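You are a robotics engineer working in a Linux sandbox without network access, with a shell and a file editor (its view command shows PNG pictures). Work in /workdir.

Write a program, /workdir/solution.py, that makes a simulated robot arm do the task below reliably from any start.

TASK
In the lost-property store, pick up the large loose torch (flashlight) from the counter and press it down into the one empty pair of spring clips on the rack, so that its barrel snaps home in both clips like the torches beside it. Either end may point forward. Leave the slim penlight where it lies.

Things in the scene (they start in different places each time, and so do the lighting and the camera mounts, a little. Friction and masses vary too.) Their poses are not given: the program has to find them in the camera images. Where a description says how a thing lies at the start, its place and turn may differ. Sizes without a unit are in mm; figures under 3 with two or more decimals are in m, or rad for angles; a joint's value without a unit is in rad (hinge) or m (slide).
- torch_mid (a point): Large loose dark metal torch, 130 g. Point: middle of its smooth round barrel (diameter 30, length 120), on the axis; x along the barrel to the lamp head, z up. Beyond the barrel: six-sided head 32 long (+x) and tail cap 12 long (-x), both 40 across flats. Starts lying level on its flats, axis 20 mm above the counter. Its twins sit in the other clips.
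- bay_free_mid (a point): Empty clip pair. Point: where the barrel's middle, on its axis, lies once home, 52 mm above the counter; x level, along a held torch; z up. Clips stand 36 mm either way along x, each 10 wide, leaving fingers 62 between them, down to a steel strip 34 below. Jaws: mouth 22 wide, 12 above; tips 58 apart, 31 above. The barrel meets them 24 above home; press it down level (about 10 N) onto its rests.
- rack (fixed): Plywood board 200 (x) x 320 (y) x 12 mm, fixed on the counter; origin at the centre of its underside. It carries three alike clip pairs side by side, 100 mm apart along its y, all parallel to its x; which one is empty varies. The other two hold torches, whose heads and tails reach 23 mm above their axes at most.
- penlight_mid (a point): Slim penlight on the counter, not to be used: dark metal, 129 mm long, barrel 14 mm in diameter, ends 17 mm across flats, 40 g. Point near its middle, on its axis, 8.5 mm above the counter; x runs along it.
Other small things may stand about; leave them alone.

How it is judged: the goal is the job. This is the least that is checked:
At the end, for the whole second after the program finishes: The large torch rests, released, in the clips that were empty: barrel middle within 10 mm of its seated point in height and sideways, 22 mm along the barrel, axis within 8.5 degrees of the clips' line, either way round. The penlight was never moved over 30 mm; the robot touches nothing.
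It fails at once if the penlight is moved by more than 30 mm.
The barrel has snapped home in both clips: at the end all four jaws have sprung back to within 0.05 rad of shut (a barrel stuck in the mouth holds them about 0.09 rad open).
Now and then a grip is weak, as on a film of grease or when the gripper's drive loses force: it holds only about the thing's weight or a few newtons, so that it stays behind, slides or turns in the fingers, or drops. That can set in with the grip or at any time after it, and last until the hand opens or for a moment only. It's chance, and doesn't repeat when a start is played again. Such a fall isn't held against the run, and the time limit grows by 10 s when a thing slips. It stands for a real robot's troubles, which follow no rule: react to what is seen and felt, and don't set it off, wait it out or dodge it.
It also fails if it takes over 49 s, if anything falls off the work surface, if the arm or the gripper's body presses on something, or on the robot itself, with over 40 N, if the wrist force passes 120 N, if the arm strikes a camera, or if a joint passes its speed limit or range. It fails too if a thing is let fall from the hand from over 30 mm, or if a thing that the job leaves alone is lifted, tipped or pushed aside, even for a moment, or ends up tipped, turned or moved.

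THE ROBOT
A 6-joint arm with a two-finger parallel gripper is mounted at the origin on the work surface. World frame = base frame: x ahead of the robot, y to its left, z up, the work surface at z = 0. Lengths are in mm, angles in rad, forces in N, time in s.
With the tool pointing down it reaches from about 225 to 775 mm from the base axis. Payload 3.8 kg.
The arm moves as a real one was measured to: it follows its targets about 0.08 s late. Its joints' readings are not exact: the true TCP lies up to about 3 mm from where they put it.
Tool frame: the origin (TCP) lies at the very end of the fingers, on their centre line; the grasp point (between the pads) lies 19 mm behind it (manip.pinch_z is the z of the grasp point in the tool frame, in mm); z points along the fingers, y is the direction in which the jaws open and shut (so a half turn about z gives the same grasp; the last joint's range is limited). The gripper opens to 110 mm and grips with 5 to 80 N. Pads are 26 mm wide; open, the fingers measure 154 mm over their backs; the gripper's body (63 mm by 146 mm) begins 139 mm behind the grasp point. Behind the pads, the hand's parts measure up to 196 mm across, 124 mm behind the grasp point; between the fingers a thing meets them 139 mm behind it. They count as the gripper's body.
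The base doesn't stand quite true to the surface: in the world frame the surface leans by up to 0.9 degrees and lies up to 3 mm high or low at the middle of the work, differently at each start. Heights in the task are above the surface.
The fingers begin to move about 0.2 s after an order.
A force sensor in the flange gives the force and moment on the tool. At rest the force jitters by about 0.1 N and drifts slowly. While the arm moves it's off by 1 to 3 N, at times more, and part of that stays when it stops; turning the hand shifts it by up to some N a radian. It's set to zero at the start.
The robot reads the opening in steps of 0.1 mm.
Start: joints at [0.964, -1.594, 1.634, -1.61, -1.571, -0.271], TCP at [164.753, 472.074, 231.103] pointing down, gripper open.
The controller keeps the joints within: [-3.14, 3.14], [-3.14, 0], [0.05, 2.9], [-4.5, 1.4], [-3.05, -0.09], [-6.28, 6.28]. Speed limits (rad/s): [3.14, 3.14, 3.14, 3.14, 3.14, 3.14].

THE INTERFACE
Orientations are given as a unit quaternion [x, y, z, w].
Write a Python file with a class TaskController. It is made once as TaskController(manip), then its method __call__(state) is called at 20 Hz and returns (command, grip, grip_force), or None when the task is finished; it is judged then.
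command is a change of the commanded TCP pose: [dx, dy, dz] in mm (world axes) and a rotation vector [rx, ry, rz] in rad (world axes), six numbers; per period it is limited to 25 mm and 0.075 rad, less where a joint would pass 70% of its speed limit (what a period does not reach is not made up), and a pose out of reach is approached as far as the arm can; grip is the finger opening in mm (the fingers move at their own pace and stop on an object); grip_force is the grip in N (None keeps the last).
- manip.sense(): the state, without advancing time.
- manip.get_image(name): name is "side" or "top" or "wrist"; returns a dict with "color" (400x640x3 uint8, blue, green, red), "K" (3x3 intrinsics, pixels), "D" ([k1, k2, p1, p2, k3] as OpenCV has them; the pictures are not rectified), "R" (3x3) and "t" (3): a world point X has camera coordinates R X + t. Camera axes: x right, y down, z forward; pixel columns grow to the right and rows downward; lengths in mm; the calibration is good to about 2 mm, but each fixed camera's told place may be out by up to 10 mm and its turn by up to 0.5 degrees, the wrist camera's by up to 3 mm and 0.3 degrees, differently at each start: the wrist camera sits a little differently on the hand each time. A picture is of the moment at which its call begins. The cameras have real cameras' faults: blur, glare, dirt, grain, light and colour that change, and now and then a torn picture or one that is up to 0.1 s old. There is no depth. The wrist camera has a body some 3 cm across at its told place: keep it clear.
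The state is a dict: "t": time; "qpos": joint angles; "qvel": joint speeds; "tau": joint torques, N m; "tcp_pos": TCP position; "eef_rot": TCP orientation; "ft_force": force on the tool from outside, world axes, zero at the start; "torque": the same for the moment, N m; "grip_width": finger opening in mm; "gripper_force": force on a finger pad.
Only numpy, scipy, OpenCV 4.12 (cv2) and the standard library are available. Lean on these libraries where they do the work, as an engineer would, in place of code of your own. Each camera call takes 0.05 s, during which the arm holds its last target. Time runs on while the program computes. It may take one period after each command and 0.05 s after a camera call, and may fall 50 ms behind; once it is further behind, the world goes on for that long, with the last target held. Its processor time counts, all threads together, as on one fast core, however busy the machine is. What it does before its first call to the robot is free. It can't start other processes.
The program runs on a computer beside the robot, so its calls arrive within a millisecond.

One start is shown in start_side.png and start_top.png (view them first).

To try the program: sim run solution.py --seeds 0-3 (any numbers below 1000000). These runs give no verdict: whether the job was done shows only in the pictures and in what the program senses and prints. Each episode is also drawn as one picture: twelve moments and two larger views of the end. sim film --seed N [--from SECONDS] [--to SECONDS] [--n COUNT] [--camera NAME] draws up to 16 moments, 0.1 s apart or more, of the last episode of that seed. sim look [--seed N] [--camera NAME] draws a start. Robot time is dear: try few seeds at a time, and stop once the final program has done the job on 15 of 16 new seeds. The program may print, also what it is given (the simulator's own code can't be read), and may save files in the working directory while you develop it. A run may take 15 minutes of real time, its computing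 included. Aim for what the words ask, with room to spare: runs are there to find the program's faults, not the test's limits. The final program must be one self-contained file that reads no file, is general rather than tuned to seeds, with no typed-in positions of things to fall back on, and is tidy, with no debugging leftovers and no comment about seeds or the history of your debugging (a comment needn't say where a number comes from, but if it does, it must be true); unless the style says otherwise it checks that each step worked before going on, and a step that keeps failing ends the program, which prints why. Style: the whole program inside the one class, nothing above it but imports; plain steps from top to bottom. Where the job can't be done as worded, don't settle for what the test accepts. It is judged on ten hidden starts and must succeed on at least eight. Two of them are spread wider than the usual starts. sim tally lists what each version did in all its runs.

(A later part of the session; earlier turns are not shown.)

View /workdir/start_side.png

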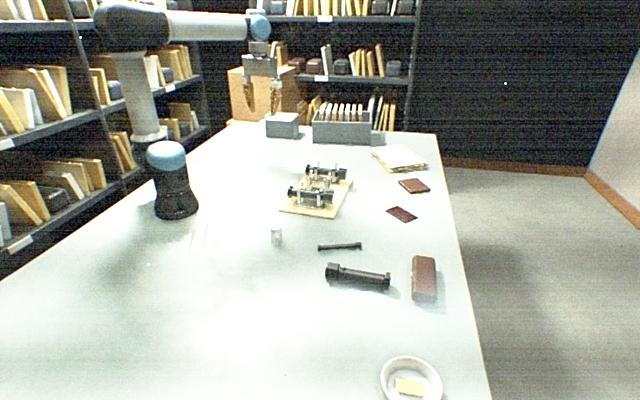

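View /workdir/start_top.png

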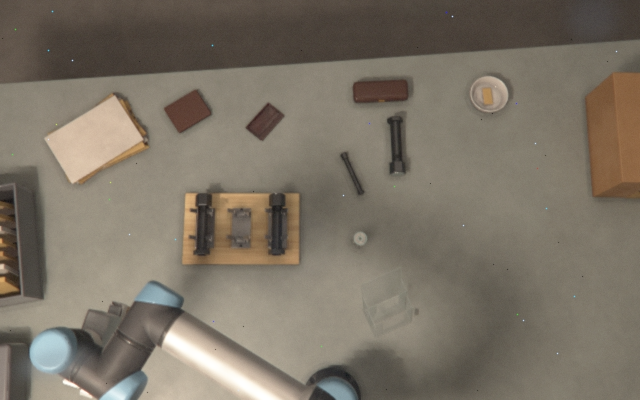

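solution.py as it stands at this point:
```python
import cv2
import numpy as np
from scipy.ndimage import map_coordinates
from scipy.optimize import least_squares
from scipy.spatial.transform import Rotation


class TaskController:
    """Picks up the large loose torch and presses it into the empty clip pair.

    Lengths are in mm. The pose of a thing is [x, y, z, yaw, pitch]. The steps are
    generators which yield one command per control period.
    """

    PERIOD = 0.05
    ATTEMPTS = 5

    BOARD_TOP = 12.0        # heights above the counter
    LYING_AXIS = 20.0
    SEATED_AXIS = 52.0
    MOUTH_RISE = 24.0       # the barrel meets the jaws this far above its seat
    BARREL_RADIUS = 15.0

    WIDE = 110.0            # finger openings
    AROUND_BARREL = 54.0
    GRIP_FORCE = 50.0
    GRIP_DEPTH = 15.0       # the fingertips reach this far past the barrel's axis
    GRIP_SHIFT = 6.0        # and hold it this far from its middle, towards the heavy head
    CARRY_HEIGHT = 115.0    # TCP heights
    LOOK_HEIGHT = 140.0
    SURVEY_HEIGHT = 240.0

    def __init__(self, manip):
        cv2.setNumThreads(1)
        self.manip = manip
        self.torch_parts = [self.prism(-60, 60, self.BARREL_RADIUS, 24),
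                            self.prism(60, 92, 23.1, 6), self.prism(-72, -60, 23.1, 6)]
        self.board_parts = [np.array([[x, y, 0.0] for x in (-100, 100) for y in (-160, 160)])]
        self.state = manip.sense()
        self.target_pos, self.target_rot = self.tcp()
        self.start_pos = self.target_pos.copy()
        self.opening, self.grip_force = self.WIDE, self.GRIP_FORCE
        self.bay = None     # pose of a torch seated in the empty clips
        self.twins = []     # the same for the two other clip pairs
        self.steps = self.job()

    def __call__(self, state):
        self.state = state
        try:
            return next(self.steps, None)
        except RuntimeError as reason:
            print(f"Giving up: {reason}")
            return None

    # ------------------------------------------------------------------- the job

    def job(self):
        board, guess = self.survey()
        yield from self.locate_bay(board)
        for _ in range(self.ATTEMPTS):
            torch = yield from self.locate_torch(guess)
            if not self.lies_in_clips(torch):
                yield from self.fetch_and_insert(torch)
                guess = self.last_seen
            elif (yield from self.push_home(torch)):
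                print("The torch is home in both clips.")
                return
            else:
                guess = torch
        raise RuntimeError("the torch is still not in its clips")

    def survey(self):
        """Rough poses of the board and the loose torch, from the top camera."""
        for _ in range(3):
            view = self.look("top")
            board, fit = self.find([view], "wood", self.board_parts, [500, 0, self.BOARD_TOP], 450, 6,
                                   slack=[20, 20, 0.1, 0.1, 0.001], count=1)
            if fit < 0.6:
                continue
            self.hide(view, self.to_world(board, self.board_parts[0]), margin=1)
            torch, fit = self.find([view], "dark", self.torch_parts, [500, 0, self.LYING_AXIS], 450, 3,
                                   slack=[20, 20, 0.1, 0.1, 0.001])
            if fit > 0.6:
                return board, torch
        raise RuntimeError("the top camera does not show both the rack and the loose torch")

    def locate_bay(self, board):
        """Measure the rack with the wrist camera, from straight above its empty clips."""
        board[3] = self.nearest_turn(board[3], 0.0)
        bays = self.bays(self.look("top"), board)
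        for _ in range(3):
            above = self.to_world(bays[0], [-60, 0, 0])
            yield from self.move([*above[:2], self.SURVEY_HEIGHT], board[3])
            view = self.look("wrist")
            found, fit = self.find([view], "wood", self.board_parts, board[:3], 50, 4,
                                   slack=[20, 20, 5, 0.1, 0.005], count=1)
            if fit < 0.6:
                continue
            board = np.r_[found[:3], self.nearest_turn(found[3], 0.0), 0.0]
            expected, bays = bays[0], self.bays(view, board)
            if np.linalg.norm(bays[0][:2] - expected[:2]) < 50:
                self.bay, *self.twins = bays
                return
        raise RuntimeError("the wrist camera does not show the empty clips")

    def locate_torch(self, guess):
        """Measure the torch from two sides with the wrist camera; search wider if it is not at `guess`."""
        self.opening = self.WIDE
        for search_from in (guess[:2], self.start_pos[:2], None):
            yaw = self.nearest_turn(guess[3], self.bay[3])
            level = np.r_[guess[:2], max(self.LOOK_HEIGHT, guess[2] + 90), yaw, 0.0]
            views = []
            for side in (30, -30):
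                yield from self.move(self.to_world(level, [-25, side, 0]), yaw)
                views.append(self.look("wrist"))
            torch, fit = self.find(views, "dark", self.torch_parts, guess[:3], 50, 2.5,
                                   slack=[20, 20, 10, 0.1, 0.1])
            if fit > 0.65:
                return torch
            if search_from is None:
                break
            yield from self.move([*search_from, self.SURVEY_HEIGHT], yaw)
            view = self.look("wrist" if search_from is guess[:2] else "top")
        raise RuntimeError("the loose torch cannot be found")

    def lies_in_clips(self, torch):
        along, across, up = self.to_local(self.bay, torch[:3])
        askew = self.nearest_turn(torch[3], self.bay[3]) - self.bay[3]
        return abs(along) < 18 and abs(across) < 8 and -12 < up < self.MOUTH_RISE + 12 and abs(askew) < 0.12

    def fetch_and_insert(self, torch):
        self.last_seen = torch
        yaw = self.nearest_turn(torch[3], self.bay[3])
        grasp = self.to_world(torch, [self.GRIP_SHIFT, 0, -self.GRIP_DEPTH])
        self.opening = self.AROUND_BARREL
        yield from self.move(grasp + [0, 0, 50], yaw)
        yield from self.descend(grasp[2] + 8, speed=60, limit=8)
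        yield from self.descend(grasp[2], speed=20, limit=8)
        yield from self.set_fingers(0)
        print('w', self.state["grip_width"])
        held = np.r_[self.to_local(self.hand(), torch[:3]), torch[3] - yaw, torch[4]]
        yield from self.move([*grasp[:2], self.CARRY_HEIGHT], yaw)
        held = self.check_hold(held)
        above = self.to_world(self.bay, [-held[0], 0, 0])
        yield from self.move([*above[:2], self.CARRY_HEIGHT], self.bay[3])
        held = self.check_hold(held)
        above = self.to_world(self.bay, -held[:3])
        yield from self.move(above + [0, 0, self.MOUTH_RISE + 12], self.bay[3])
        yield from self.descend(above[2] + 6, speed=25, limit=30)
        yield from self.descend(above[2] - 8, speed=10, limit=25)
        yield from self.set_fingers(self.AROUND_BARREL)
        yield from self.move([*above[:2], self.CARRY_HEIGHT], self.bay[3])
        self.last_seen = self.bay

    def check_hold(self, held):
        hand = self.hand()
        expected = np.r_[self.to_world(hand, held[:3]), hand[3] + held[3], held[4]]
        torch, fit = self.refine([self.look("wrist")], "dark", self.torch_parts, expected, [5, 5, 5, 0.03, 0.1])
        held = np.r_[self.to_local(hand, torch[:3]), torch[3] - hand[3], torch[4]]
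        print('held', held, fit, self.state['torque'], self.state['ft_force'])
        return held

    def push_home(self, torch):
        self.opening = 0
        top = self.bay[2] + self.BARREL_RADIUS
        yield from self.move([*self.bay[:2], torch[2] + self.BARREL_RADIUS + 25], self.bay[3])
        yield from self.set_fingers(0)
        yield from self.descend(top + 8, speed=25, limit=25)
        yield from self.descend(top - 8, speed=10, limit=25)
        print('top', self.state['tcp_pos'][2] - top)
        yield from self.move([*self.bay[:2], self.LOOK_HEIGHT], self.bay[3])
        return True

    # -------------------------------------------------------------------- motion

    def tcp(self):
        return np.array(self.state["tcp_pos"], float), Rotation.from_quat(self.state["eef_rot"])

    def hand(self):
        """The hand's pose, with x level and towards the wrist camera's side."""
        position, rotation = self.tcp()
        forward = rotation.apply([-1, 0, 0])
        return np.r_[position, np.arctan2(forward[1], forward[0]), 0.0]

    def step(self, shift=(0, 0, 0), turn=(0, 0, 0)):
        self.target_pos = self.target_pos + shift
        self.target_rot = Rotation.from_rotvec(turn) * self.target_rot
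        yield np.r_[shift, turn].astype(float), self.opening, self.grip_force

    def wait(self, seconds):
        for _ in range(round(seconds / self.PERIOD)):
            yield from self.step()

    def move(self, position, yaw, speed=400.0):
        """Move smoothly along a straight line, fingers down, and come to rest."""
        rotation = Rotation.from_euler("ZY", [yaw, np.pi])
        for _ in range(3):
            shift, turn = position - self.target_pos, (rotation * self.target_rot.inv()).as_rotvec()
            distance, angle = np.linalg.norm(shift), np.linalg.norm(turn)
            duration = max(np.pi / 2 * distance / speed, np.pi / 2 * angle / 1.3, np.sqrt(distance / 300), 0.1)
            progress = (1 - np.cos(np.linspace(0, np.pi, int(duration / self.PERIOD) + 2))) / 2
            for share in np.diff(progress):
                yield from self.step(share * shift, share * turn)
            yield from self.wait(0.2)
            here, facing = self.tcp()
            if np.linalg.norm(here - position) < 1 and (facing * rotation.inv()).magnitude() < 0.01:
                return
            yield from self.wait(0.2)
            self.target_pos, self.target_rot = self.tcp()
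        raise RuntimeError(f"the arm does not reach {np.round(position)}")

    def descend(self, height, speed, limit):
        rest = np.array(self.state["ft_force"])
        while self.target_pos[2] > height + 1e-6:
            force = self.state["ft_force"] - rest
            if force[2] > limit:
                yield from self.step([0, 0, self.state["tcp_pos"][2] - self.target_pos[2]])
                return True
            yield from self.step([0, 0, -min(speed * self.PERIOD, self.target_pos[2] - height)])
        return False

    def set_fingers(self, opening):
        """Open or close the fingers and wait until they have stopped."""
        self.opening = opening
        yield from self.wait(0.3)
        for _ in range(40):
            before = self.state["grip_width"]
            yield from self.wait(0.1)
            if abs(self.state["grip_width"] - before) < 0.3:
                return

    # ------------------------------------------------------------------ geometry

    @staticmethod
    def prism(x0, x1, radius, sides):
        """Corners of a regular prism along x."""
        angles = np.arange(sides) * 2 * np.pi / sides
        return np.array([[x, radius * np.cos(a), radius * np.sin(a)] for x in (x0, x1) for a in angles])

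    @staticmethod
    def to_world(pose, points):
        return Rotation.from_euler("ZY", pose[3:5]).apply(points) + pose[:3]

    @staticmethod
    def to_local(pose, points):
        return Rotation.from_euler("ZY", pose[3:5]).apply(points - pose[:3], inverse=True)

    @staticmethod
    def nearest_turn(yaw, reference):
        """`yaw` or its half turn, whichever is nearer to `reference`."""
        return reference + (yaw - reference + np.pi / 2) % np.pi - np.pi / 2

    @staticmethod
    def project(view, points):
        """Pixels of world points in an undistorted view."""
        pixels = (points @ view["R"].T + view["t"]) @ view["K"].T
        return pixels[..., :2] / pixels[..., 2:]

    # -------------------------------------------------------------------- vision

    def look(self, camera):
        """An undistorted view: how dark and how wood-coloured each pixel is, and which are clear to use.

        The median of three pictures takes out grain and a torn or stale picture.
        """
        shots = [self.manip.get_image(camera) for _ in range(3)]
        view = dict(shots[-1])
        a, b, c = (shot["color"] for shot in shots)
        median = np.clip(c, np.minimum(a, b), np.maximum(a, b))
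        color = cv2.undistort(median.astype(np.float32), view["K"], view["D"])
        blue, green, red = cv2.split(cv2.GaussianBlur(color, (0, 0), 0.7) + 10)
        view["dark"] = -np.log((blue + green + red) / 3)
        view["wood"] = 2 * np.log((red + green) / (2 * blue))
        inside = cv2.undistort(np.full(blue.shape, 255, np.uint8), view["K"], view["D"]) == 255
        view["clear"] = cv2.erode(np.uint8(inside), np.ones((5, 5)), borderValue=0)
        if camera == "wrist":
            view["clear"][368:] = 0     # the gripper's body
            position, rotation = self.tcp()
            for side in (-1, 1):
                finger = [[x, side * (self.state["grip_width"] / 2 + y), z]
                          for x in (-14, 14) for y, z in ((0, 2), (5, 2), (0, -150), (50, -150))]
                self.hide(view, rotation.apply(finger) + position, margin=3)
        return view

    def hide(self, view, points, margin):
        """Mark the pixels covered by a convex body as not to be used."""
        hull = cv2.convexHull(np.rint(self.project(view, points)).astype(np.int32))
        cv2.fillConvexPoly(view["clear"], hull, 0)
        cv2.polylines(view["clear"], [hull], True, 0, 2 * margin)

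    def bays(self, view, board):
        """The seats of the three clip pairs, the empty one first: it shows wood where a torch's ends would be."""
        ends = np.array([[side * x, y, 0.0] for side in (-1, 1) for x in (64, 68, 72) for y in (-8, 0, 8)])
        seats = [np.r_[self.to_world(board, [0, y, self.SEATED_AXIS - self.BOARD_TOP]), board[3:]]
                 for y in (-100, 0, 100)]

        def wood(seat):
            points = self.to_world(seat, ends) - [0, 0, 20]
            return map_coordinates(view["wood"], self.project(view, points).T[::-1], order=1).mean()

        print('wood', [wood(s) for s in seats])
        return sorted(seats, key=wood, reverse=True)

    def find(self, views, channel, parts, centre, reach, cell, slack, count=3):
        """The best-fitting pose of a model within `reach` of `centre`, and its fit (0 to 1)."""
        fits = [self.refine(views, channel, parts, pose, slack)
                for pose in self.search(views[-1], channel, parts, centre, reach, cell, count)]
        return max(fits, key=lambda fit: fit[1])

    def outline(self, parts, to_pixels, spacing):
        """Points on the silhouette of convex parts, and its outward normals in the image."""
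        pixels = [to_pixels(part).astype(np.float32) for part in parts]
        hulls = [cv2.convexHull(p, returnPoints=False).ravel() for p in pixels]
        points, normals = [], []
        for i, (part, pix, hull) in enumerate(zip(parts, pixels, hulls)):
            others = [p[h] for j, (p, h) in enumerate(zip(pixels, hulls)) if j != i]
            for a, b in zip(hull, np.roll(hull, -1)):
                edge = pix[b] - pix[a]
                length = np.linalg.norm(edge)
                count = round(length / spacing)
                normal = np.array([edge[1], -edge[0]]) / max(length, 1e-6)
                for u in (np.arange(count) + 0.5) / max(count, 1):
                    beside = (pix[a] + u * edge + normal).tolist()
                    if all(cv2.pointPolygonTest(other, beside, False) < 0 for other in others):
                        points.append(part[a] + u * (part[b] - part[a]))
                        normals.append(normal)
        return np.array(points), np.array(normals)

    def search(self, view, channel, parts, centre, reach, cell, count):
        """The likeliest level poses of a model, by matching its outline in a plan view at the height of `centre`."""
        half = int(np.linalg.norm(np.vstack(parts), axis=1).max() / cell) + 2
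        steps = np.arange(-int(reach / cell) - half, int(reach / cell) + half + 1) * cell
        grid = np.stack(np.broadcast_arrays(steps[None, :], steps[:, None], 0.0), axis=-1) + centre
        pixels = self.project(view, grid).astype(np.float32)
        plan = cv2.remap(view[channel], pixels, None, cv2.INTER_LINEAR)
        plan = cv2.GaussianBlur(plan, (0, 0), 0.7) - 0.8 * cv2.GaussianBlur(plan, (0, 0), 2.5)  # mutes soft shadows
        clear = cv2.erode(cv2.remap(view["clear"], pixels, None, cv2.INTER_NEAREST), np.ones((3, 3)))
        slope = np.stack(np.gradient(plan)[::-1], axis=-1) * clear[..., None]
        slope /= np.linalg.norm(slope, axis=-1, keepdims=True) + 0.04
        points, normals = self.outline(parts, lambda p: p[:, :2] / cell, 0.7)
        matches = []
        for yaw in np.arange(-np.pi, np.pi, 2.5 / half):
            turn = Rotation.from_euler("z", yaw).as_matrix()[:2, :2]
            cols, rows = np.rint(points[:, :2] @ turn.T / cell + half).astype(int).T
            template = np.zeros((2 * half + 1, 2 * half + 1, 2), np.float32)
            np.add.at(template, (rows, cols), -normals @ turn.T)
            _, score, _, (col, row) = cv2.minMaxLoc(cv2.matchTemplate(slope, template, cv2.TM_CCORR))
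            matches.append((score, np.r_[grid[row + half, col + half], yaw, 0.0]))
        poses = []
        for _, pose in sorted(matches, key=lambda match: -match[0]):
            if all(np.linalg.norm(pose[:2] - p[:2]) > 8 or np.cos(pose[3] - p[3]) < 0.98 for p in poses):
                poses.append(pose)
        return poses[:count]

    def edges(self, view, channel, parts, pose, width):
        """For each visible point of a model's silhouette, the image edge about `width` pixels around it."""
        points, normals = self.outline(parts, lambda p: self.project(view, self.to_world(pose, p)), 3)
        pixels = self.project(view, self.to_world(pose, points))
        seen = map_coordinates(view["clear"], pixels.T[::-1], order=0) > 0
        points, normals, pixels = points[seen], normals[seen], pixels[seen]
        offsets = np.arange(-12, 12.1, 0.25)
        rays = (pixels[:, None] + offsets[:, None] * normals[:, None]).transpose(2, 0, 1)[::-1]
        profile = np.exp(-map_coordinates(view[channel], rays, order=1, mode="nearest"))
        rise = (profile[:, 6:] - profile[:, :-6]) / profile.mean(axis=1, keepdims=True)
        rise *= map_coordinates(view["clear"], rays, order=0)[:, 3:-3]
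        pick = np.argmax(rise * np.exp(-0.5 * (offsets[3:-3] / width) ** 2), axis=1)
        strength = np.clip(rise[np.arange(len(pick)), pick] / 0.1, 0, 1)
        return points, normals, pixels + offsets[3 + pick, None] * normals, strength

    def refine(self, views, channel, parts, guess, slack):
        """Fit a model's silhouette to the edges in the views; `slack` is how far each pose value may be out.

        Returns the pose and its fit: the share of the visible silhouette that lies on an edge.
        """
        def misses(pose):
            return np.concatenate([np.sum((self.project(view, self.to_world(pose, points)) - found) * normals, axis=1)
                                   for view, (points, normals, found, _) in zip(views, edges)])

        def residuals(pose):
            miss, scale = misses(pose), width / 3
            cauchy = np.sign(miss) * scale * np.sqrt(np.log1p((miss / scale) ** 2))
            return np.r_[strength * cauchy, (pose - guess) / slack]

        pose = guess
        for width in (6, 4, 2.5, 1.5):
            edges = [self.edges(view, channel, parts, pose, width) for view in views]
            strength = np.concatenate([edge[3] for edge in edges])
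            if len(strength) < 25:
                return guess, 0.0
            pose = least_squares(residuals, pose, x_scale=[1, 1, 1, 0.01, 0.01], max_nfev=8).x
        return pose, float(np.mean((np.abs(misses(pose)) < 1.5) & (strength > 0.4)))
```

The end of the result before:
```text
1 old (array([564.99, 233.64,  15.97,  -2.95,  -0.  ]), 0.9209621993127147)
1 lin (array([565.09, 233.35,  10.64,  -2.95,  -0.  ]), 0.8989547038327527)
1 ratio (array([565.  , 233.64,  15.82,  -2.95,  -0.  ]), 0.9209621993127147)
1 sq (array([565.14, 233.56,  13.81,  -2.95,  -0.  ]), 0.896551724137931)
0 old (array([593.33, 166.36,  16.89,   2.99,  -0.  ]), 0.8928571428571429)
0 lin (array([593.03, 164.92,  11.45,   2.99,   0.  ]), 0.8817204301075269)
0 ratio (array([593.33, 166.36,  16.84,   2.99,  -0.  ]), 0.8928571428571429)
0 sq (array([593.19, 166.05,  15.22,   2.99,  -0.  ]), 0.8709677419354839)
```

```bash
cd /workdir; cat > edit.py <<'E'
s=open('solution.py').read()
a=s.index('    PERIOD = 0.05'); b=s.index('    # ------------------------------------------------------------------ geometry')
new='''    PERIOD = 0.05
    ATTEMPTS = 6

    BOARD_TOP = 12.0        # heights above the counter
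    LYING_AXIS = 20.0
    SEATED_AXIS = 52.0
    MOUTH_RISE = 24.0       # the barrel meets the jaws this far above its seat
    BARREL_RADIUS = 15.0

    WIDE = 110.0            # finger openings
    AROUND_BARREL = 50.0
    GRIP_FORCE = 50.0
    GRIP_DEPTH = 15.0       # the fingertips reach this far past the barrel's axis
    GRIP_PLACES = (8, -5, 18, -18, 32, -32)     # along the barrel, best first: the head is the heavy end
    PRESS_FORCE = 20.0

    CARRY_HEIGHT = 120.0    # TCP heights
    LOOK_HEIGHT = 140.0
    SURVEY_HEIGHT = 240.0

    def __init__(self, manip):
        cv2.setNumThreads(1)
        self.manip = manip
        self.torch_parts = [self.prism(-60, 60, self.BARREL_RADIUS, 24),
                            self.prism(60, 92, 23.1, 6), self.prism(-72, -60, 23.1, 6)]
        self.board_parts = [np.array([[x, y, 0.0] for x in (-100, 100) for y in (-160, 160)])]
        self.state = manip.sense()
        self.target_pos, self.target_rot = self.tcp()
        self.start = self.hand()
        self.opening, self.grip_force = self.WIDE, self.GRIP_FORCE
        self.bay = None             # pose of a torch seated in the empty clips
        self.twins = []             # the same for the two other clip pairs
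        self.clear_spot = None      # where the torch lay at first
        self.camera_offset = 0.0    # how far to the hand's left the wrist camera shows things
        self.holding = False
        self.lost_at = None         # where the hand was when the torch left it
        self.steps = self.job()

    def __call__(self, state):
        self.state = state
        if self.holding and state["grip_width"] < 20:
            self.holding, self.lost_at = False, self.hand()
        try:
            return next(self.steps, None)
        except RuntimeError as reason:
            print(f"Giving up: {reason}.")
            return None

    # ------------------------------------------------------------------- the job

    def job(self):
        board, guess = self.survey()
        yield from self.locate_bay(board)
        for _ in range(self.ATTEMPTS):
            torch = yield from self.locate_torch(guess)
            if not self.lies_in_clips(torch):
                guess = yield from self.fetch(torch)
            elif (yield from self.push_home(torch)):
                print("The torch is home in both clips.")
                return
            else:
                guess = torch
        raise RuntimeError(f"the torch is not home after {self.ATTEMPTS} attempts")

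    def survey(self):
        """Rough poses of the board and the loose torch, from the top camera."""
        slack = [20, 20, 0.1, 0.1, 0.001]
        for _ in range(3):
            view = self.look("top")
            board, fit = self.find([view], "wood", self.board_parts, [500, 0, self.BOARD_TOP], 450, 6, slack, 1)
            if fit < 0.6:
                continue
            self.hide(view, self.to_world(board, self.board_parts[0]), margin=1)
            torch, fit = self.find([view], "dark", self.torch_parts, [500, 0, self.LYING_AXIS], 450, 3, slack, 3)
            if fit > 0.6:
                return board, torch
        raise RuntimeError("the top camera does not show both the rack and the loose torch")

    def locate_bay(self, board):
        """Measure the rack with the wrist camera, from straight above its empty clips."""
        bay = self.seats(self.look("top"), board)[0]
        for _ in range(3):
            yield from self.move(self.at_height(self.shifted(bay, [-60, 0, 0]), self.SURVEY_HEIGHT))
            view = self.look("wrist")
            found, fit = self.find([view], "wood", self.board_parts, board[:3], 50, 4, [20, 20, 5, 0.1, 0.005], 1)
            if fit < 0.55:
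                continue
            expected, (bay, *twins) = bay, self.seats(view, found)
            if np.linalg.norm(bay[:2] - expected[:2]) < 50:
                self.bay, self.twins = bay, twins
                return
        raise RuntimeError("the wrist camera does not show the empty clips")

    def locate_torch(self, guess):
        """The torch's pose. It is looked for at `guess`, then all around the hand, then over the whole counter."""
        self.opening = self.WIDE
        torch = None
        if guess is not None:
            torch = yield from self.measure_torch(guess)
        if torch is None:
            guess = yield from self.look_around(self.hand() if self.lost_at is None else self.lost_at)
            torch = yield from self.measure_torch(guess)
        if torch is None:
            yield from self.move(self.at_height(self.hand(), self.SURVEY_HEIGHT))
            yield from self.move(self.start)
            _, guess = self.survey()
            yield from self.move(self.at_height(self.facing_rack(guess), self.SURVEY_HEIGHT))
            torch = yield from self.measure_torch(guess)
        if torch is None:
            raise RuntimeError("the loose torch cannot be found")
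        self.lost_at = None
        return torch

    def measure_torch(self, guess):
        """Fit the torch in two wrist views taken side by side; None if it is not near `guess`."""
        above = self.at_height(self.facing_rack(guess), max(self.LOOK_HEIGHT, guess[2] + 90))
        outward = -np.sign(self.to_local(above, np.zeros(3))[1])    # away from the things by the base
        views = []
        for side in (45, -10):
            yield from self.move(self.shifted(above, [-20, side * outward, 0]))
            views.append(self.look("wrist"))
        slack = [20, 20, 10, 0.1, 0.1]
        torch, fit = self.find(views, "dark", self.torch_parts, guess[:3], 50, 2.5, slack, 4)
        if fit < 0.8:   # it may lie aslant, or higher or lower than was thought
            others = [self.refine(views, "dark", self.torch_parts, torch + [0, 0, rise, 0, pitch], slack)
                      for rise, pitch in ((0, 0.35), (0, -0.35), (25, 0), (-25, 0))]
            torch, fit = max([(torch, fit), *others], key=lambda found: found[1])
        return torch if fit > 0.55 else None

    def look_around(self, place):
        """Rough pose of a fallen torch, on the counter or on the rack, from high above `place`."""
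        yield from self.move(self.at_height(self.hand(), self.LOOK_HEIGHT))
        above = self.at_height(np.r_[place[:3], self.bay[3:]], self.SURVEY_HEIGHT + 40)
        yield from self.move(self.shifted(above, [-60, 0, 0]))
        view = self.look("wrist")
        found = [self.find([view], "dark", self.torch_parts, [*place[:2], height], 220, 3, [20, 20, 10, 0.1, 0.1], 3)
                 for height in (self.LYING_AXIS, 55, 90)]
        return max(found, key=lambda found: found[1])[0]

    def lies_in_clips(self, torch):
        """Whether the barrel lies in both clips, home or still in their mouths."""
        along, across, up = self.to_local(self.bay, torch[:3])
        askew = self.facing_rack(torch)[3] - self.bay[3]
        return abs(along) < 17 and abs(across) < 9 and abs(askew) < 0.13 and -12 < up < self.MOUTH_RISE + 12

    def fetch(self, torch):
        """Take the torch to the clips and press it in. Returns where it should lie now, None if it fell."""
        if self.clear_spot is None:
            self.clear_spot = torch
        if not (yield from self.grasp(torch)):
            print("The grasp failed.")
            yield from self.let_go()
            return torch
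        held = self.in_hand(torch)
        yield from self.move(self.at_height(self.hand(), max(self.CARRY_HEIGHT, torch[2] + 50)))
        held = self.check_hold(held)
        if held is None:
            print("The torch stayed behind.")
            yield from self.let_go()
            return torch
        if self.fit_to_insert(held):
            yield from self.move(self.at_height(self.seating_pose(held), self.CARRY_HEIGHT))
            held = self.check_hold(held)
        if held is None:
            print("The torch fell on the way.")
            return None
        if not self.fit_to_insert(held):
            print("The torch sits badly in the fingers: laying it down for a new grip.")
            return (yield from self.lay_down(held))
        yield from self.insert(held)
        return self.bay

    def grasp(self, torch):
        """Grip the barrel; True if the fingers have closed firmly on it."""
        pose = min((self.grasp_pose(torch, place) for place in self.GRIP_PLACES), key=self.rack_in_the_way)
        self.opening = self.AROUND_BARREL
        yield from self.move(self.shifted(pose, [0, 0, 75]))
        if not (yield from self.lower(self.shifted(pose, [0, 0, 8]), speed=80, limit=8)):
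            yield from self.lower(pose, speed=25, limit=6)
        if self.to_local(pose, self.target_pos)[2] > self.GRIP_DEPTH - 5:
            return False
        yield from self.set_fingers(0)
        self.holding = 22 < self.state["grip_width"] < 33 and self.state["gripper_force"] > self.GRIP_FORCE / 2
        return self.holding

    def grasp_pose(self, torch, place):
        """The hand's pose for gripping the barrel at `place` along it."""
        yaw = self.facing_rack(torch)[3]
        pitch = 0.0 if abs(torch[4]) < 0.1 else np.clip(torch[4] * np.cos(torch[3] - yaw), -0.5, 0.5)
        on_axis = np.r_[self.to_world(torch, [place, 0, 0]), yaw, pitch]
        return self.shifted(on_axis, [0, -self.camera_offset, -self.GRIP_DEPTH])

    def rack_in_the_way(self, pose):
        """How many points of the clips and the other torches lie where the open fingers would go."""
        jaws = [[x, side * y, z] for x in (-41, -31, 31, 41) for side in (-1, 1)
                for y, z in ((17, -20), (17, 0), (11, 12), (20, 21), (29, 31))]
        ends = np.vstack([self.prism(x, x + 10, 23, 12) for x in (-90, -70, 60, 80)])
        points = np.vstack([self.to_world(seat, jaws) for seat in (self.bay, *self.twins)]
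                           + [self.to_world(twin, ends) for twin in self.twins])
        x, y, z = self.to_local(pose, points).T
        return np.count_nonzero((np.abs(x) < 16) & (np.abs(y) < self.AROUND_BARREL / 2 + 14) & (z > -2))

    def in_hand(self, torch):
        """A torch's pose as seen from the hand."""
        hand = self.hand()
        axis = self.to_local(hand, self.to_world(torch, [1, 0, 0])) - self.to_local(hand, torch[:3])
        yaw = 0.0 if axis[0] > 0 else np.pi     # the pads square it up
        return np.r_[self.to_local(hand, torch[:3]), yaw, -np.arcsin(np.clip(axis[2], -1, 1))]

    def check_hold(self, held):
        """The torch's pose in the hand as the wrist camera shows it now; None if it is gone."""
        if not self.holding:
            return None
        hand, view = self.hand(), self.look("wrist")
        pivot = np.array([0, self.camera_offset, held[2]])

        def fit_turned(pitch):
            middle = self.to_world(np.r_[pivot, held[3], pitch], [-held[0] * np.cos(held[3]) * -1, 0, 0])
            guess = np.r_[self.to_world(hand, middle), hand[3] + held[3], pitch]
            return self.refine([view], "dark", self.torch_parts, guess, [5, 5, 3, 0.02, 0.1])

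        torch, fit = fit_turned(held[4])
        if fit < 0.55:
            torch, fit = max([(torch, fit), *map(fit_turned, np.arange(-1.4, 1.5, 0.2))], key=lambda found: found[1])
        if fit < 0.4:
            return held
        held = self.in_hand(torch)
        self.camera_offset = np.clip(held[1], -6, 6)
        return held

    def fit_to_insert(self, held):
        return abs(held[0]) < 22 and abs(held[4]) < 0.3

    def seating_pose(self, held):
        """The hand's pose with the torch home, keeping the fingers well between the clips."""
        return self.shifted(self.bay, [np.clip(-held[0], -10, 10), -self.camera_offset, -held[2]])

    def insert(self, held):
        """Press the held torch down until it stops on its rests, and let go."""
        seated = self.seating_pose(held)
        yield from self.move(self.shifted(seated, [0, 0, self.MOUTH_RISE + 10 + 50 * abs(held[4])]))
        if not (yield from self.lower(self.shifted(seated, [0, 0, 7]), speed=30, limit=self.PRESS_FORCE)):
            yield from self.lower(self.shifted(seated, [0, 0, -9]), speed=15, limit=self.PRESS_FORCE)
        yield from self.let_go()

    def lay_down(self, held):
        """Lay the torch where it first lay, letting it swing level about its low end. Returns its pose."""
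        spot = self.shifted(self.facing_rack(self.clear_spot), [-held[0], 0, -held[2]])
        height = self.CARRY_HEIGHT + 80 * abs(np.sin(held[4]))
        yield from self.move(self.at_height(self.hand(), height))
        yield from self.move(self.at_height(spot, height))
        if (yield from self.lower(spot, speed=60, limit=5)):
            self.grip_force = 8.0
            yield from self.wait(0.3)
            away = -np.sign(held[4] * np.cos(held[3])) * 80 * (1 - np.cos(held[4]))
            yield from self.lower(self.shifted(spot, [away, 0, 0]), speed=50, limit=15)
        torch = np.r_[self.to_world(self.hand(), held[:3]), spot[3:]]
        yield from self.let_go()
        return torch

    def let_go(self):
        """Open the fingers and draw them straight back."""
        self.holding, self.grip_force = False, self.GRIP_FORCE
        yield from self.set_fingers(self.AROUND_BARREL)
        hand = self.hand()
        yield from self.move(self.shifted(hand, [0, 0, max(self.CARRY_HEIGHT - hand[2], 20)]))

    def push_home(self, torch):
        """Push on the barrel with the shut fingertips; True if it stops them at a seated barrel's height."""
        top = self.shifted(self.bay, [0, -self.camera_offset, self.BARREL_RADIUS])
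        self.opening = 0
        yield from self.move(self.at_height(top, torch[2] + self.BARREL_RADIUS + 25))
        stopped = yield from self.lower(self.shifted(top, [0, 0, 6]), speed=35, limit=self.PRESS_FORCE)
        if not stopped:
            stopped = yield from self.lower(self.shifted(top, [0, 0, -14]), speed=15, limit=self.PRESS_FORCE)
        proud = self.hand()[2] - top[2]
        yield from self.move(self.at_height(top, self.LOOK_HEIGHT))
        print('proud', stopped, proud)
        return stopped and proud < 6

    # -------------------------------------------------------------------- motion

    def tcp(self):
        return np.array(self.state["tcp_pos"], float), Rotation.from_quat(self.state["eef_rot"])

    def hand(self):
        """The hand's pose: at the TCP, z up the fingers, x towards the wrist camera's side."""
        position, rotation = self.tcp()
        x, y, z = rotation.apply([-1, 0, 0])
        return np.r_[position, np.arctan2(y, x), -np.arcsin(z)]

    def step(self, shift=(0, 0, 0), turn=(0, 0, 0)):
        self.target_pos = self.target_pos + shift
        self.target_rot = Rotation.from_rotvec(turn) * self.target_rot
        yield np.r_[shift, turn].astype(float), self.opening, self.grip_force

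    def wait(self, seconds):
        for _ in range(round(seconds / self.PERIOD)):
            yield from self.step()

    def move(self, pose):
        """Move the hand smoothly along a straight line and bring it to rest."""
        position, rotation = pose[:3], Rotation.from_euler("ZY", [pose[3], pose[4] + np.pi])
        for _ in range(3):
            shift, turn = position - self.target_pos, (rotation * self.target_rot.inv()).as_rotvec()
            distance, angle = np.linalg.norm(shift), np.linalg.norm(turn)
            duration = max(distance / 260, angle / 0.85, np.sqrt(distance / 300), np.sqrt(angle / 1.5))
            progress = (1 - np.cos(np.linspace(0, np.pi, int(duration / self.PERIOD) + 2))) / 2
            for share in np.diff(progress):
                yield from self.step(share * shift, share * turn)
            for _ in range(2):
                yield from self.wait(0.2)
                here, facing = self.tcp()
                if np.linalg.norm(here - position) < 1.5 and (facing * rotation.inv()).magnitude() < 0.01:
                    return
            self.target_pos, self.target_rot = self.tcp()
        raise RuntimeError(f"the arm does not reach {np.round(position)}")

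    def lower(self, pose, speed, limit):
        """Creep towards `pose`. True if a force over `limit` stops the hand, which then eases off."""
        rest, was_holding = self.state["ft_force"][2], self.holding
        while (distance := np.linalg.norm(pose[:3] - self.target_pos)) > 0.01 and self.holding == was_holding:
            if self.state["ft_force"][2] - rest > limit:
                yield from self.step([0, 0, self.state["tcp_pos"][2] + 1 - self.target_pos[2]])
                return True
            yield from self.step((pose[:3] - self.target_pos) * min(1, speed * self.PERIOD / distance))
        return False

    def set_fingers(self, opening):
        """Open or close the fingers and wait until they have stopped."""
        self.opening = opening
        yield from self.wait(0.35)
        for _ in range(20):
            before = self.state["grip_width"]
            yield from self.wait(0.1)
            if abs(self.state["grip_width"] - before) < 0.3:
                return

'''
s=s[:a]+new+s[b:]
s=s.replace("[-held[0] * np.cos(held[3]) * -1, 0, 0]","[held[0] * np.cos(held[3]), 0, 0]")
a=s.index('    @staticmethod\n    def nearest_turn'); b=s.index('    @staticmethod\n    def project')
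s=s[:a]+'''    def shifted(self, pose, offset):
        """`pose`, moved along its own axes."""
        return np.r_[self.to_world(pose, offset), pose[3:]]

    @staticmethod
    def at_height(pose, height):
        """`pose`, made level and put at `height`."""
        return np.r_[pose[:2], height, pose[3], 0.0]

    def facing_rack(self, pose):
        """`pose`, made level, and half turned if that is nearer to the clips' direction."""
        yaw = self.bay[3] + (pose[3] - self.bay[3] + np.pi / 2) % np.pi - np.pi / 2
        return np.r_[pose[:3], yaw, 0.0]

'''+s[b:]
s=s.replace('''        view["dark"] = -np.log((blue + green + red) / 3)
        view["wood"] = 2 * np.log((red + green) / (2 * blue))
''','''        brightness = (blue + green + red) / 3
        yellow = (red + green - 2 * blue) / cv2.blur(brightness, (25, 25))
        view["dark"] = -np.log(brightness)
        view["wood"] = -np.log(np.maximum(2 - yellow, 0.3))
''')
s=s.replace('''                self.hide(view, rotation.apply(finger) + position, margin=3)
''','''                self.hide(view, rotation.apply(finger) + position, margin=3)
            for twin in self.twins:
                for part in (self.prism(-60, 60, 15, 12), self.prism(60, 92, 22, 12), self.prism(-92, -60, 22, 12)):
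                    self.hide(view, self.to_world(twin, part), margin=3)
''')
a=s.index('    def bays('); b=s.index('    def find(')
s=s[:a]+'''    def seats(self, view, board):
        """The seats of the three clip pairs, the empty one first: it shows wood where a torch's ends would be."""
        board = np.r_[board[:3], (board[3] + np.pi / 2) % np.pi - np.pi / 2, 0.0]
        seats = [self.shifted(board, [0, y, self.SEATED_AXIS - self.BOARD_TOP]) for y in (-100, 0, 100)]
        ends = [[side * x, y, -10] for side in (-1, 1) for x in (64, 68, 72) for y in (-8, 0, 8)]

        def wood(seat):
            pixels = self.project(view, self.to_world(seat, ends))
            return map_coordinates(view["wood"], pixels.T[::-1], order=1, mode="nearest").mean()

        print('wood', np.array([wood(s) for s in seats]))
        return sorted(seats, key=wood, reverse=True)

'''+s[b:]
s=s.replace("slack, count=3):","slack, count):")
s=s.replace('''        return points, normals, pixels + offsets[3 + pick, None] * normals, strength
''','''        return points, normals, pixels + offsets[3 + pick, None] * normals, strength, np.count_nonzero(~seen)
''').replace("(points, normals, found, _) in","(points, normals, found, *_) in")
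s=s.replace('''        return pose, float(np.mean((np.abs(misses(pose)) < 1.5) & (strength > 0.4)))''','''        matched = np.count_nonzero((np.abs(misses(pose)) < 1.5) & (strength > 0.4))
        return pose, matched / (len(strength) + sum(edge[4] for edge in edges) / 4)''')
s=s.replace("the share of the visible silhouette that lies on an edge.","the share of the silhouette that lies on an edge,\n        in which hidden stretches count a quarter.")
open('solution.py','w').write(s)
E
python3 edit.py
cat >> wrap.txt <<'E'
    def check_hold(s, h):
        r = super().check_hold(h); print('   held', r, s.state['grip_width'], s.state['gripper_force'], s.state['torque']); return r
    def lower(s, pose, speed, limit):
        r = yield from super().lower(pose, speed, limit)
        if r: print('%.1f'%s.state['t'], 'stopped', '%.1f'%(s.state['tcp_pos'][2]-pose[2]), s.state['ft_force'])
        return r
E
sed -i "s|'data/r%03d.pk'%len(glob.glob('data/r\*.pk'))|'data/r%03d.pk'%(int(abs(s.bay[0]*1000))%100000 if s.bay is not None else 999)|" wrap.txt
cat solution.py wrap.txt > dev.py; sim run dev.py --seeds 3-8
```

```text
seed 3: ran (21.82 s, 1.62 s of it while the program computed)
  peaks (forces smoothed over 0.04 s; joint_speed as a share of its limit): {'wrist_N': 21.21, 'joint_speed': 0.3}
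  printed:
    0.0 find top wood [509.36 221.84  12.     0.03  -0.  ] 0.92
    0.0 find top dark [ 610.06 -291.02   20.      1.63    0.  ] 0.96
    wood [-0.36 -0.5  -0.55]
    3.2 find wrist wood [511.98 233.41  10.3   -3.09   0.  ] 0.89
    wood [-0.33 -0.64 -0.76]
    6.4 find wrist dark [ 612.91 -283.91   16.87    1.64   -0.04] 0.98
    10.0 refine wrist dark [ 614.27 -282.61  135.58    1.64   -0.03] 0.81
       held [ 6.83  1.48 15.62  3.14 -0.03] 26.75 49.89831911836518 [-0.08 -0.    0.  ]
    12.2 refine wrist dark [516.6  133.59 135.63   3.19  -0.03] 0.76
       held [ 6.84  1.5  15.75  3.14 -0.03] 26.75 49.8983490941464 [-0.03 -0.05  0.01]
    14.7 stopped 8.1 [-2.25 -3.6  14.62]
    17.4 find wrist dark [517.65 132.5   49.15  -3.1   -0.01] 0.95
    19.8 stopped 11.6 [-3.08 -0.81 20.18]
    proud True -2.3945119661824705
    The torch is home in both clips.
    data/r16692.pk
seed 4: ran (20.54 s, 1.54 s of it while the program computed)
  peaks (forces smoothed over 0.04 s; joint_speed as a share of its limit): {'wrist_N': 24.02, 'joint_speed': 0.29}
  printed:
    0.0 find top wood [553.03 110.78  12.    -0.18   0.  ] 0.93
    0.0 find top dark [ 589.65 -225.12   20.     -0.49    0.  ] 1.00
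    wood [-0.45 -0.25 -0.49]
    3.2 find wrist wood [566.84 113.42  10.92   2.99  -0.  ] 0.91
    wood [-0.55 -0.3  -0.54]
    5.9 find wrist dark [ 604.59 -226.78   19.45   -0.47    0.02] 0.99
    9.5 refine wrist dark [ 604.65 -225.14  135.43   -0.47    0.02] 0.82
       held [-8.7   1.5  15.46  0.    0.02] 26.75 50.000790453341324 [ 0.1  -0.02  0.04]
    11.2 refine wrist dark [566.75 113.47 135.31  -0.15   0.02] 0.82
       held [-8.68  1.47 15.45  0.    0.02] 26.75 50.00077321543358 [0.08 0.   0.03]
    13.7 stopped 8.7 [-1.18  2.7  16.77]
    16.4 find wrist dark [567.36 112.77  50.14  -0.16   0.03] 0.95
    18.5 stopped 15.5 [-2.42  4.45 19.65]
    proud True 1.5244635773548652
    The torch is home in both clips.
    data/r66844.pk
seed 5: ran (20.93 s, 1.63 s of it while the program computed)
  peaks (forces smoothed over 0.04 s; joint_speed as a share of its limit): {'wrist_N': 20.21, 'joint_speed': 0.27}
  printed:
    0.0 find top wood [518.77  97.15  12.    -0.09   0.  ] 0.93
    0.0 find top dark [ 651.58 -219.23   20.     -0.83    0.  ] 1.00
    wood [-0.76 -0.74 -0.49]
    3.0 find wrist wood [528.83  99.31   9.11  -0.07  -0.  ] 0.90
    wood [-0.71 -0.72 -0.3 ]
    6.0 find wrist dark [ 662.43 -222.05   13.65   -0.81    0.02] 1.00
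    9.7 refine wrist dark [ 662.25 -220.76  135.14   -0.81    0.03] 0.81
       held [-9.04  0.75 15.14  0.    0.03] 26.75 50.0079749719589 [-0.15 -0.18  0.13]
    11.8 refine wrist dark [536.25 199.05 135.75  -0.08   0.02] 0.82
       held [-8.89  0.72 15.86  0.    0.02] 26.75 50.008080223342404 [-0.1  -0.16  0.06]
    14.0 stopped 11.1 [-0.25 -3.7  14.05]
    16.8 find wrist dark [536.72 197.41  50.3   -0.07   0.02] 0.96
    18.9 stopped 16.2 [-0.98  0.09 19.31]
    proud True 2.162876968920827
    The torch is home in both clips.
    data/r36215.pk
seed 6: ran (21.37 s, 1.62 s of it while the program computed)
  peaks (forces smoothed over 0.04 s; joint_speed as a share of its limit): {'wrist_N': 19.9, 'joint_speed': 0.26}
  printed:
    0.0 find top wood [654.97  67.53  12.    -0.04  -0.  ] 0.92
    0.0 find top dark [ 447.27 -102.63   20.      1.82    0.  ] 1.00
    wood [-0.71 -0.69 -0.34]
    3.4 find wrist wood [662.51  73.14  13.36  -0.03   0.  ] 0.91
    wood [-0.79 -0.78 -0.5 ]
    6.3 find wrist dark [450.93 -98.52  22.09   1.83  -0.04] 0.98
    9.9 refine wrist dark [451.24 -97.29 136.17   1.83  -0.03] 0.73
       held [ 6.93  0.68 16.21  3.14 -0.03] 26.75 49.917475852853386 [-0.21  0.04 -0.2 ]
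    11.8 refine wrist dark [666.01 173.11 135.81   3.11  -0.04] 0.81
       held [ 7.05  0.68 16.07  3.14 -0.04] 26.75 49.91743844599114 [-0.12 -0.07 -0.13]
    14.2 stopped 9.4 [ 0.34 -4.6  13.76]
    16.9 find wrist dark [666.84 172.23  53.88   3.1   -0.03] 0.96
    19.4 stopped 12.2 [-1.2  -2.12 18.69]
    proud True -1.7984242369575725
    The torch is home in both clips.
    data/r66003.pk
seed 7: ran (20.77 s, 1.57 s of it while the program computed)
  peaks (forces smoothed over 0.04 s; joint_speed as a share of its limit): {'wrist_N': 21.28, 'joint_speed': 0.64}
  printed:
    0.0 find top wood [573.07 310.04  12.    -0.11  -0.  ] 0.92
    0.0 find top dark [539.72 -65.45  20.     1.04   0.  ] 1.00
    wood [-0.31 -0.6  -0.59]
    3.0 find wrist wood [573.9  314.19  17.26   3.05   0.  ] 0.89
    wood [-0.47 -0.82 -0.81]
    5.7 find wrist dark [537.71 -64.23  19.6    1.06   0.01] 1.00
    9.3 refine wrist dark [536.12 -62.19 135.26   1.05   0.01] 0.85
       held [-6.98  2.35 15.29  0.    0.01] 26.75 49.956675176363206 [-0.04  0.   -0.  ]
    11.0 refine wrist dark [564.7  214.59 135.98  -0.1    0.  ] 0.85
       held [-6.76  2.3  16.17  0.    0.  ] 26.75 49.95552803869941 [-0.06  0.01  0.02]
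    13.5 stopped 7.7 [-2.57 -4.96 14.66]
    16.3 find wrist dark [565.06 212.82  55.77  -0.1    0.01] 0.98
    18.8 stopped 10.5 [-3.15 -0.88 19.85]
    proud True -3.4873299763257393
    The torch is home in both clips.
    data/r64625.pk
seed 8: ran (20.74 s, 1.54 s of it while the program computed)
  peaks (forces smoothed over 0.04 s; joint_speed as a share of its limit): {'wrist_N': 22.36, 'joint_speed': 0.57}
  printed:
    0.0 find top wood [517.53 223.22  12.     0.11  -0.  ] 0.93
    0.0 find top dark [562.87 -37.58  20.    -2.05  -0.  ] 1.00
    wood [-0.61 -0.69 -0.33]
    2.6 find wrist wood [520.14 232.22  11.55   0.13   0.  ] 0.93
    wood [-0.77 -0.78 -0.37]
    5.7 find wrist dark [561.2  -31.93  19.17  -2.04  -0.03] 0.99
    9.3 refine wrist dark [559.03 -30.48 134.9    4.25  -0.06] 0.82
       held [ 8.31  2.57 14.93  3.14 -0.06] 26.75 49.87393641349627 [-0.01 -0.    0.01]
    11.1 refine wrist dark [507.51 331.38 134.39   3.26  -0.06] 0.83
       held [ 8.36  2.48 14.58  3.14 -0.06] 26.75 49.87418389180675 [-0.02 -0.04  0.04]
    13.6 stopped 7.9 [-2.21  5.27 15.31]
    16.4 find wrist dark [507.49 331.47  50.18  -3.02  -0.01] 0.94
    18.7 stopped 12.0 [-4.71  3.42 19.84]
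    proud True -2.04989260460664
    The torch is home in both clips.
    data/r7581.pk
seed 3 drawn, picture: /workdir/pics/film_12_3.png
seed 4 drawn, picture: /workdir/pics/film_12_4.png
seed 5 drawn, picture: /workdir/pics/film_12_5.png
seed 6 drawn, picture: /workdir/pics/film_12_6.png
seed 7 drawn, picture: /workdir/pics/film_12_7.png
seed 8 drawn, picture: /workdir/pics/film_12_8.png
6 run
```

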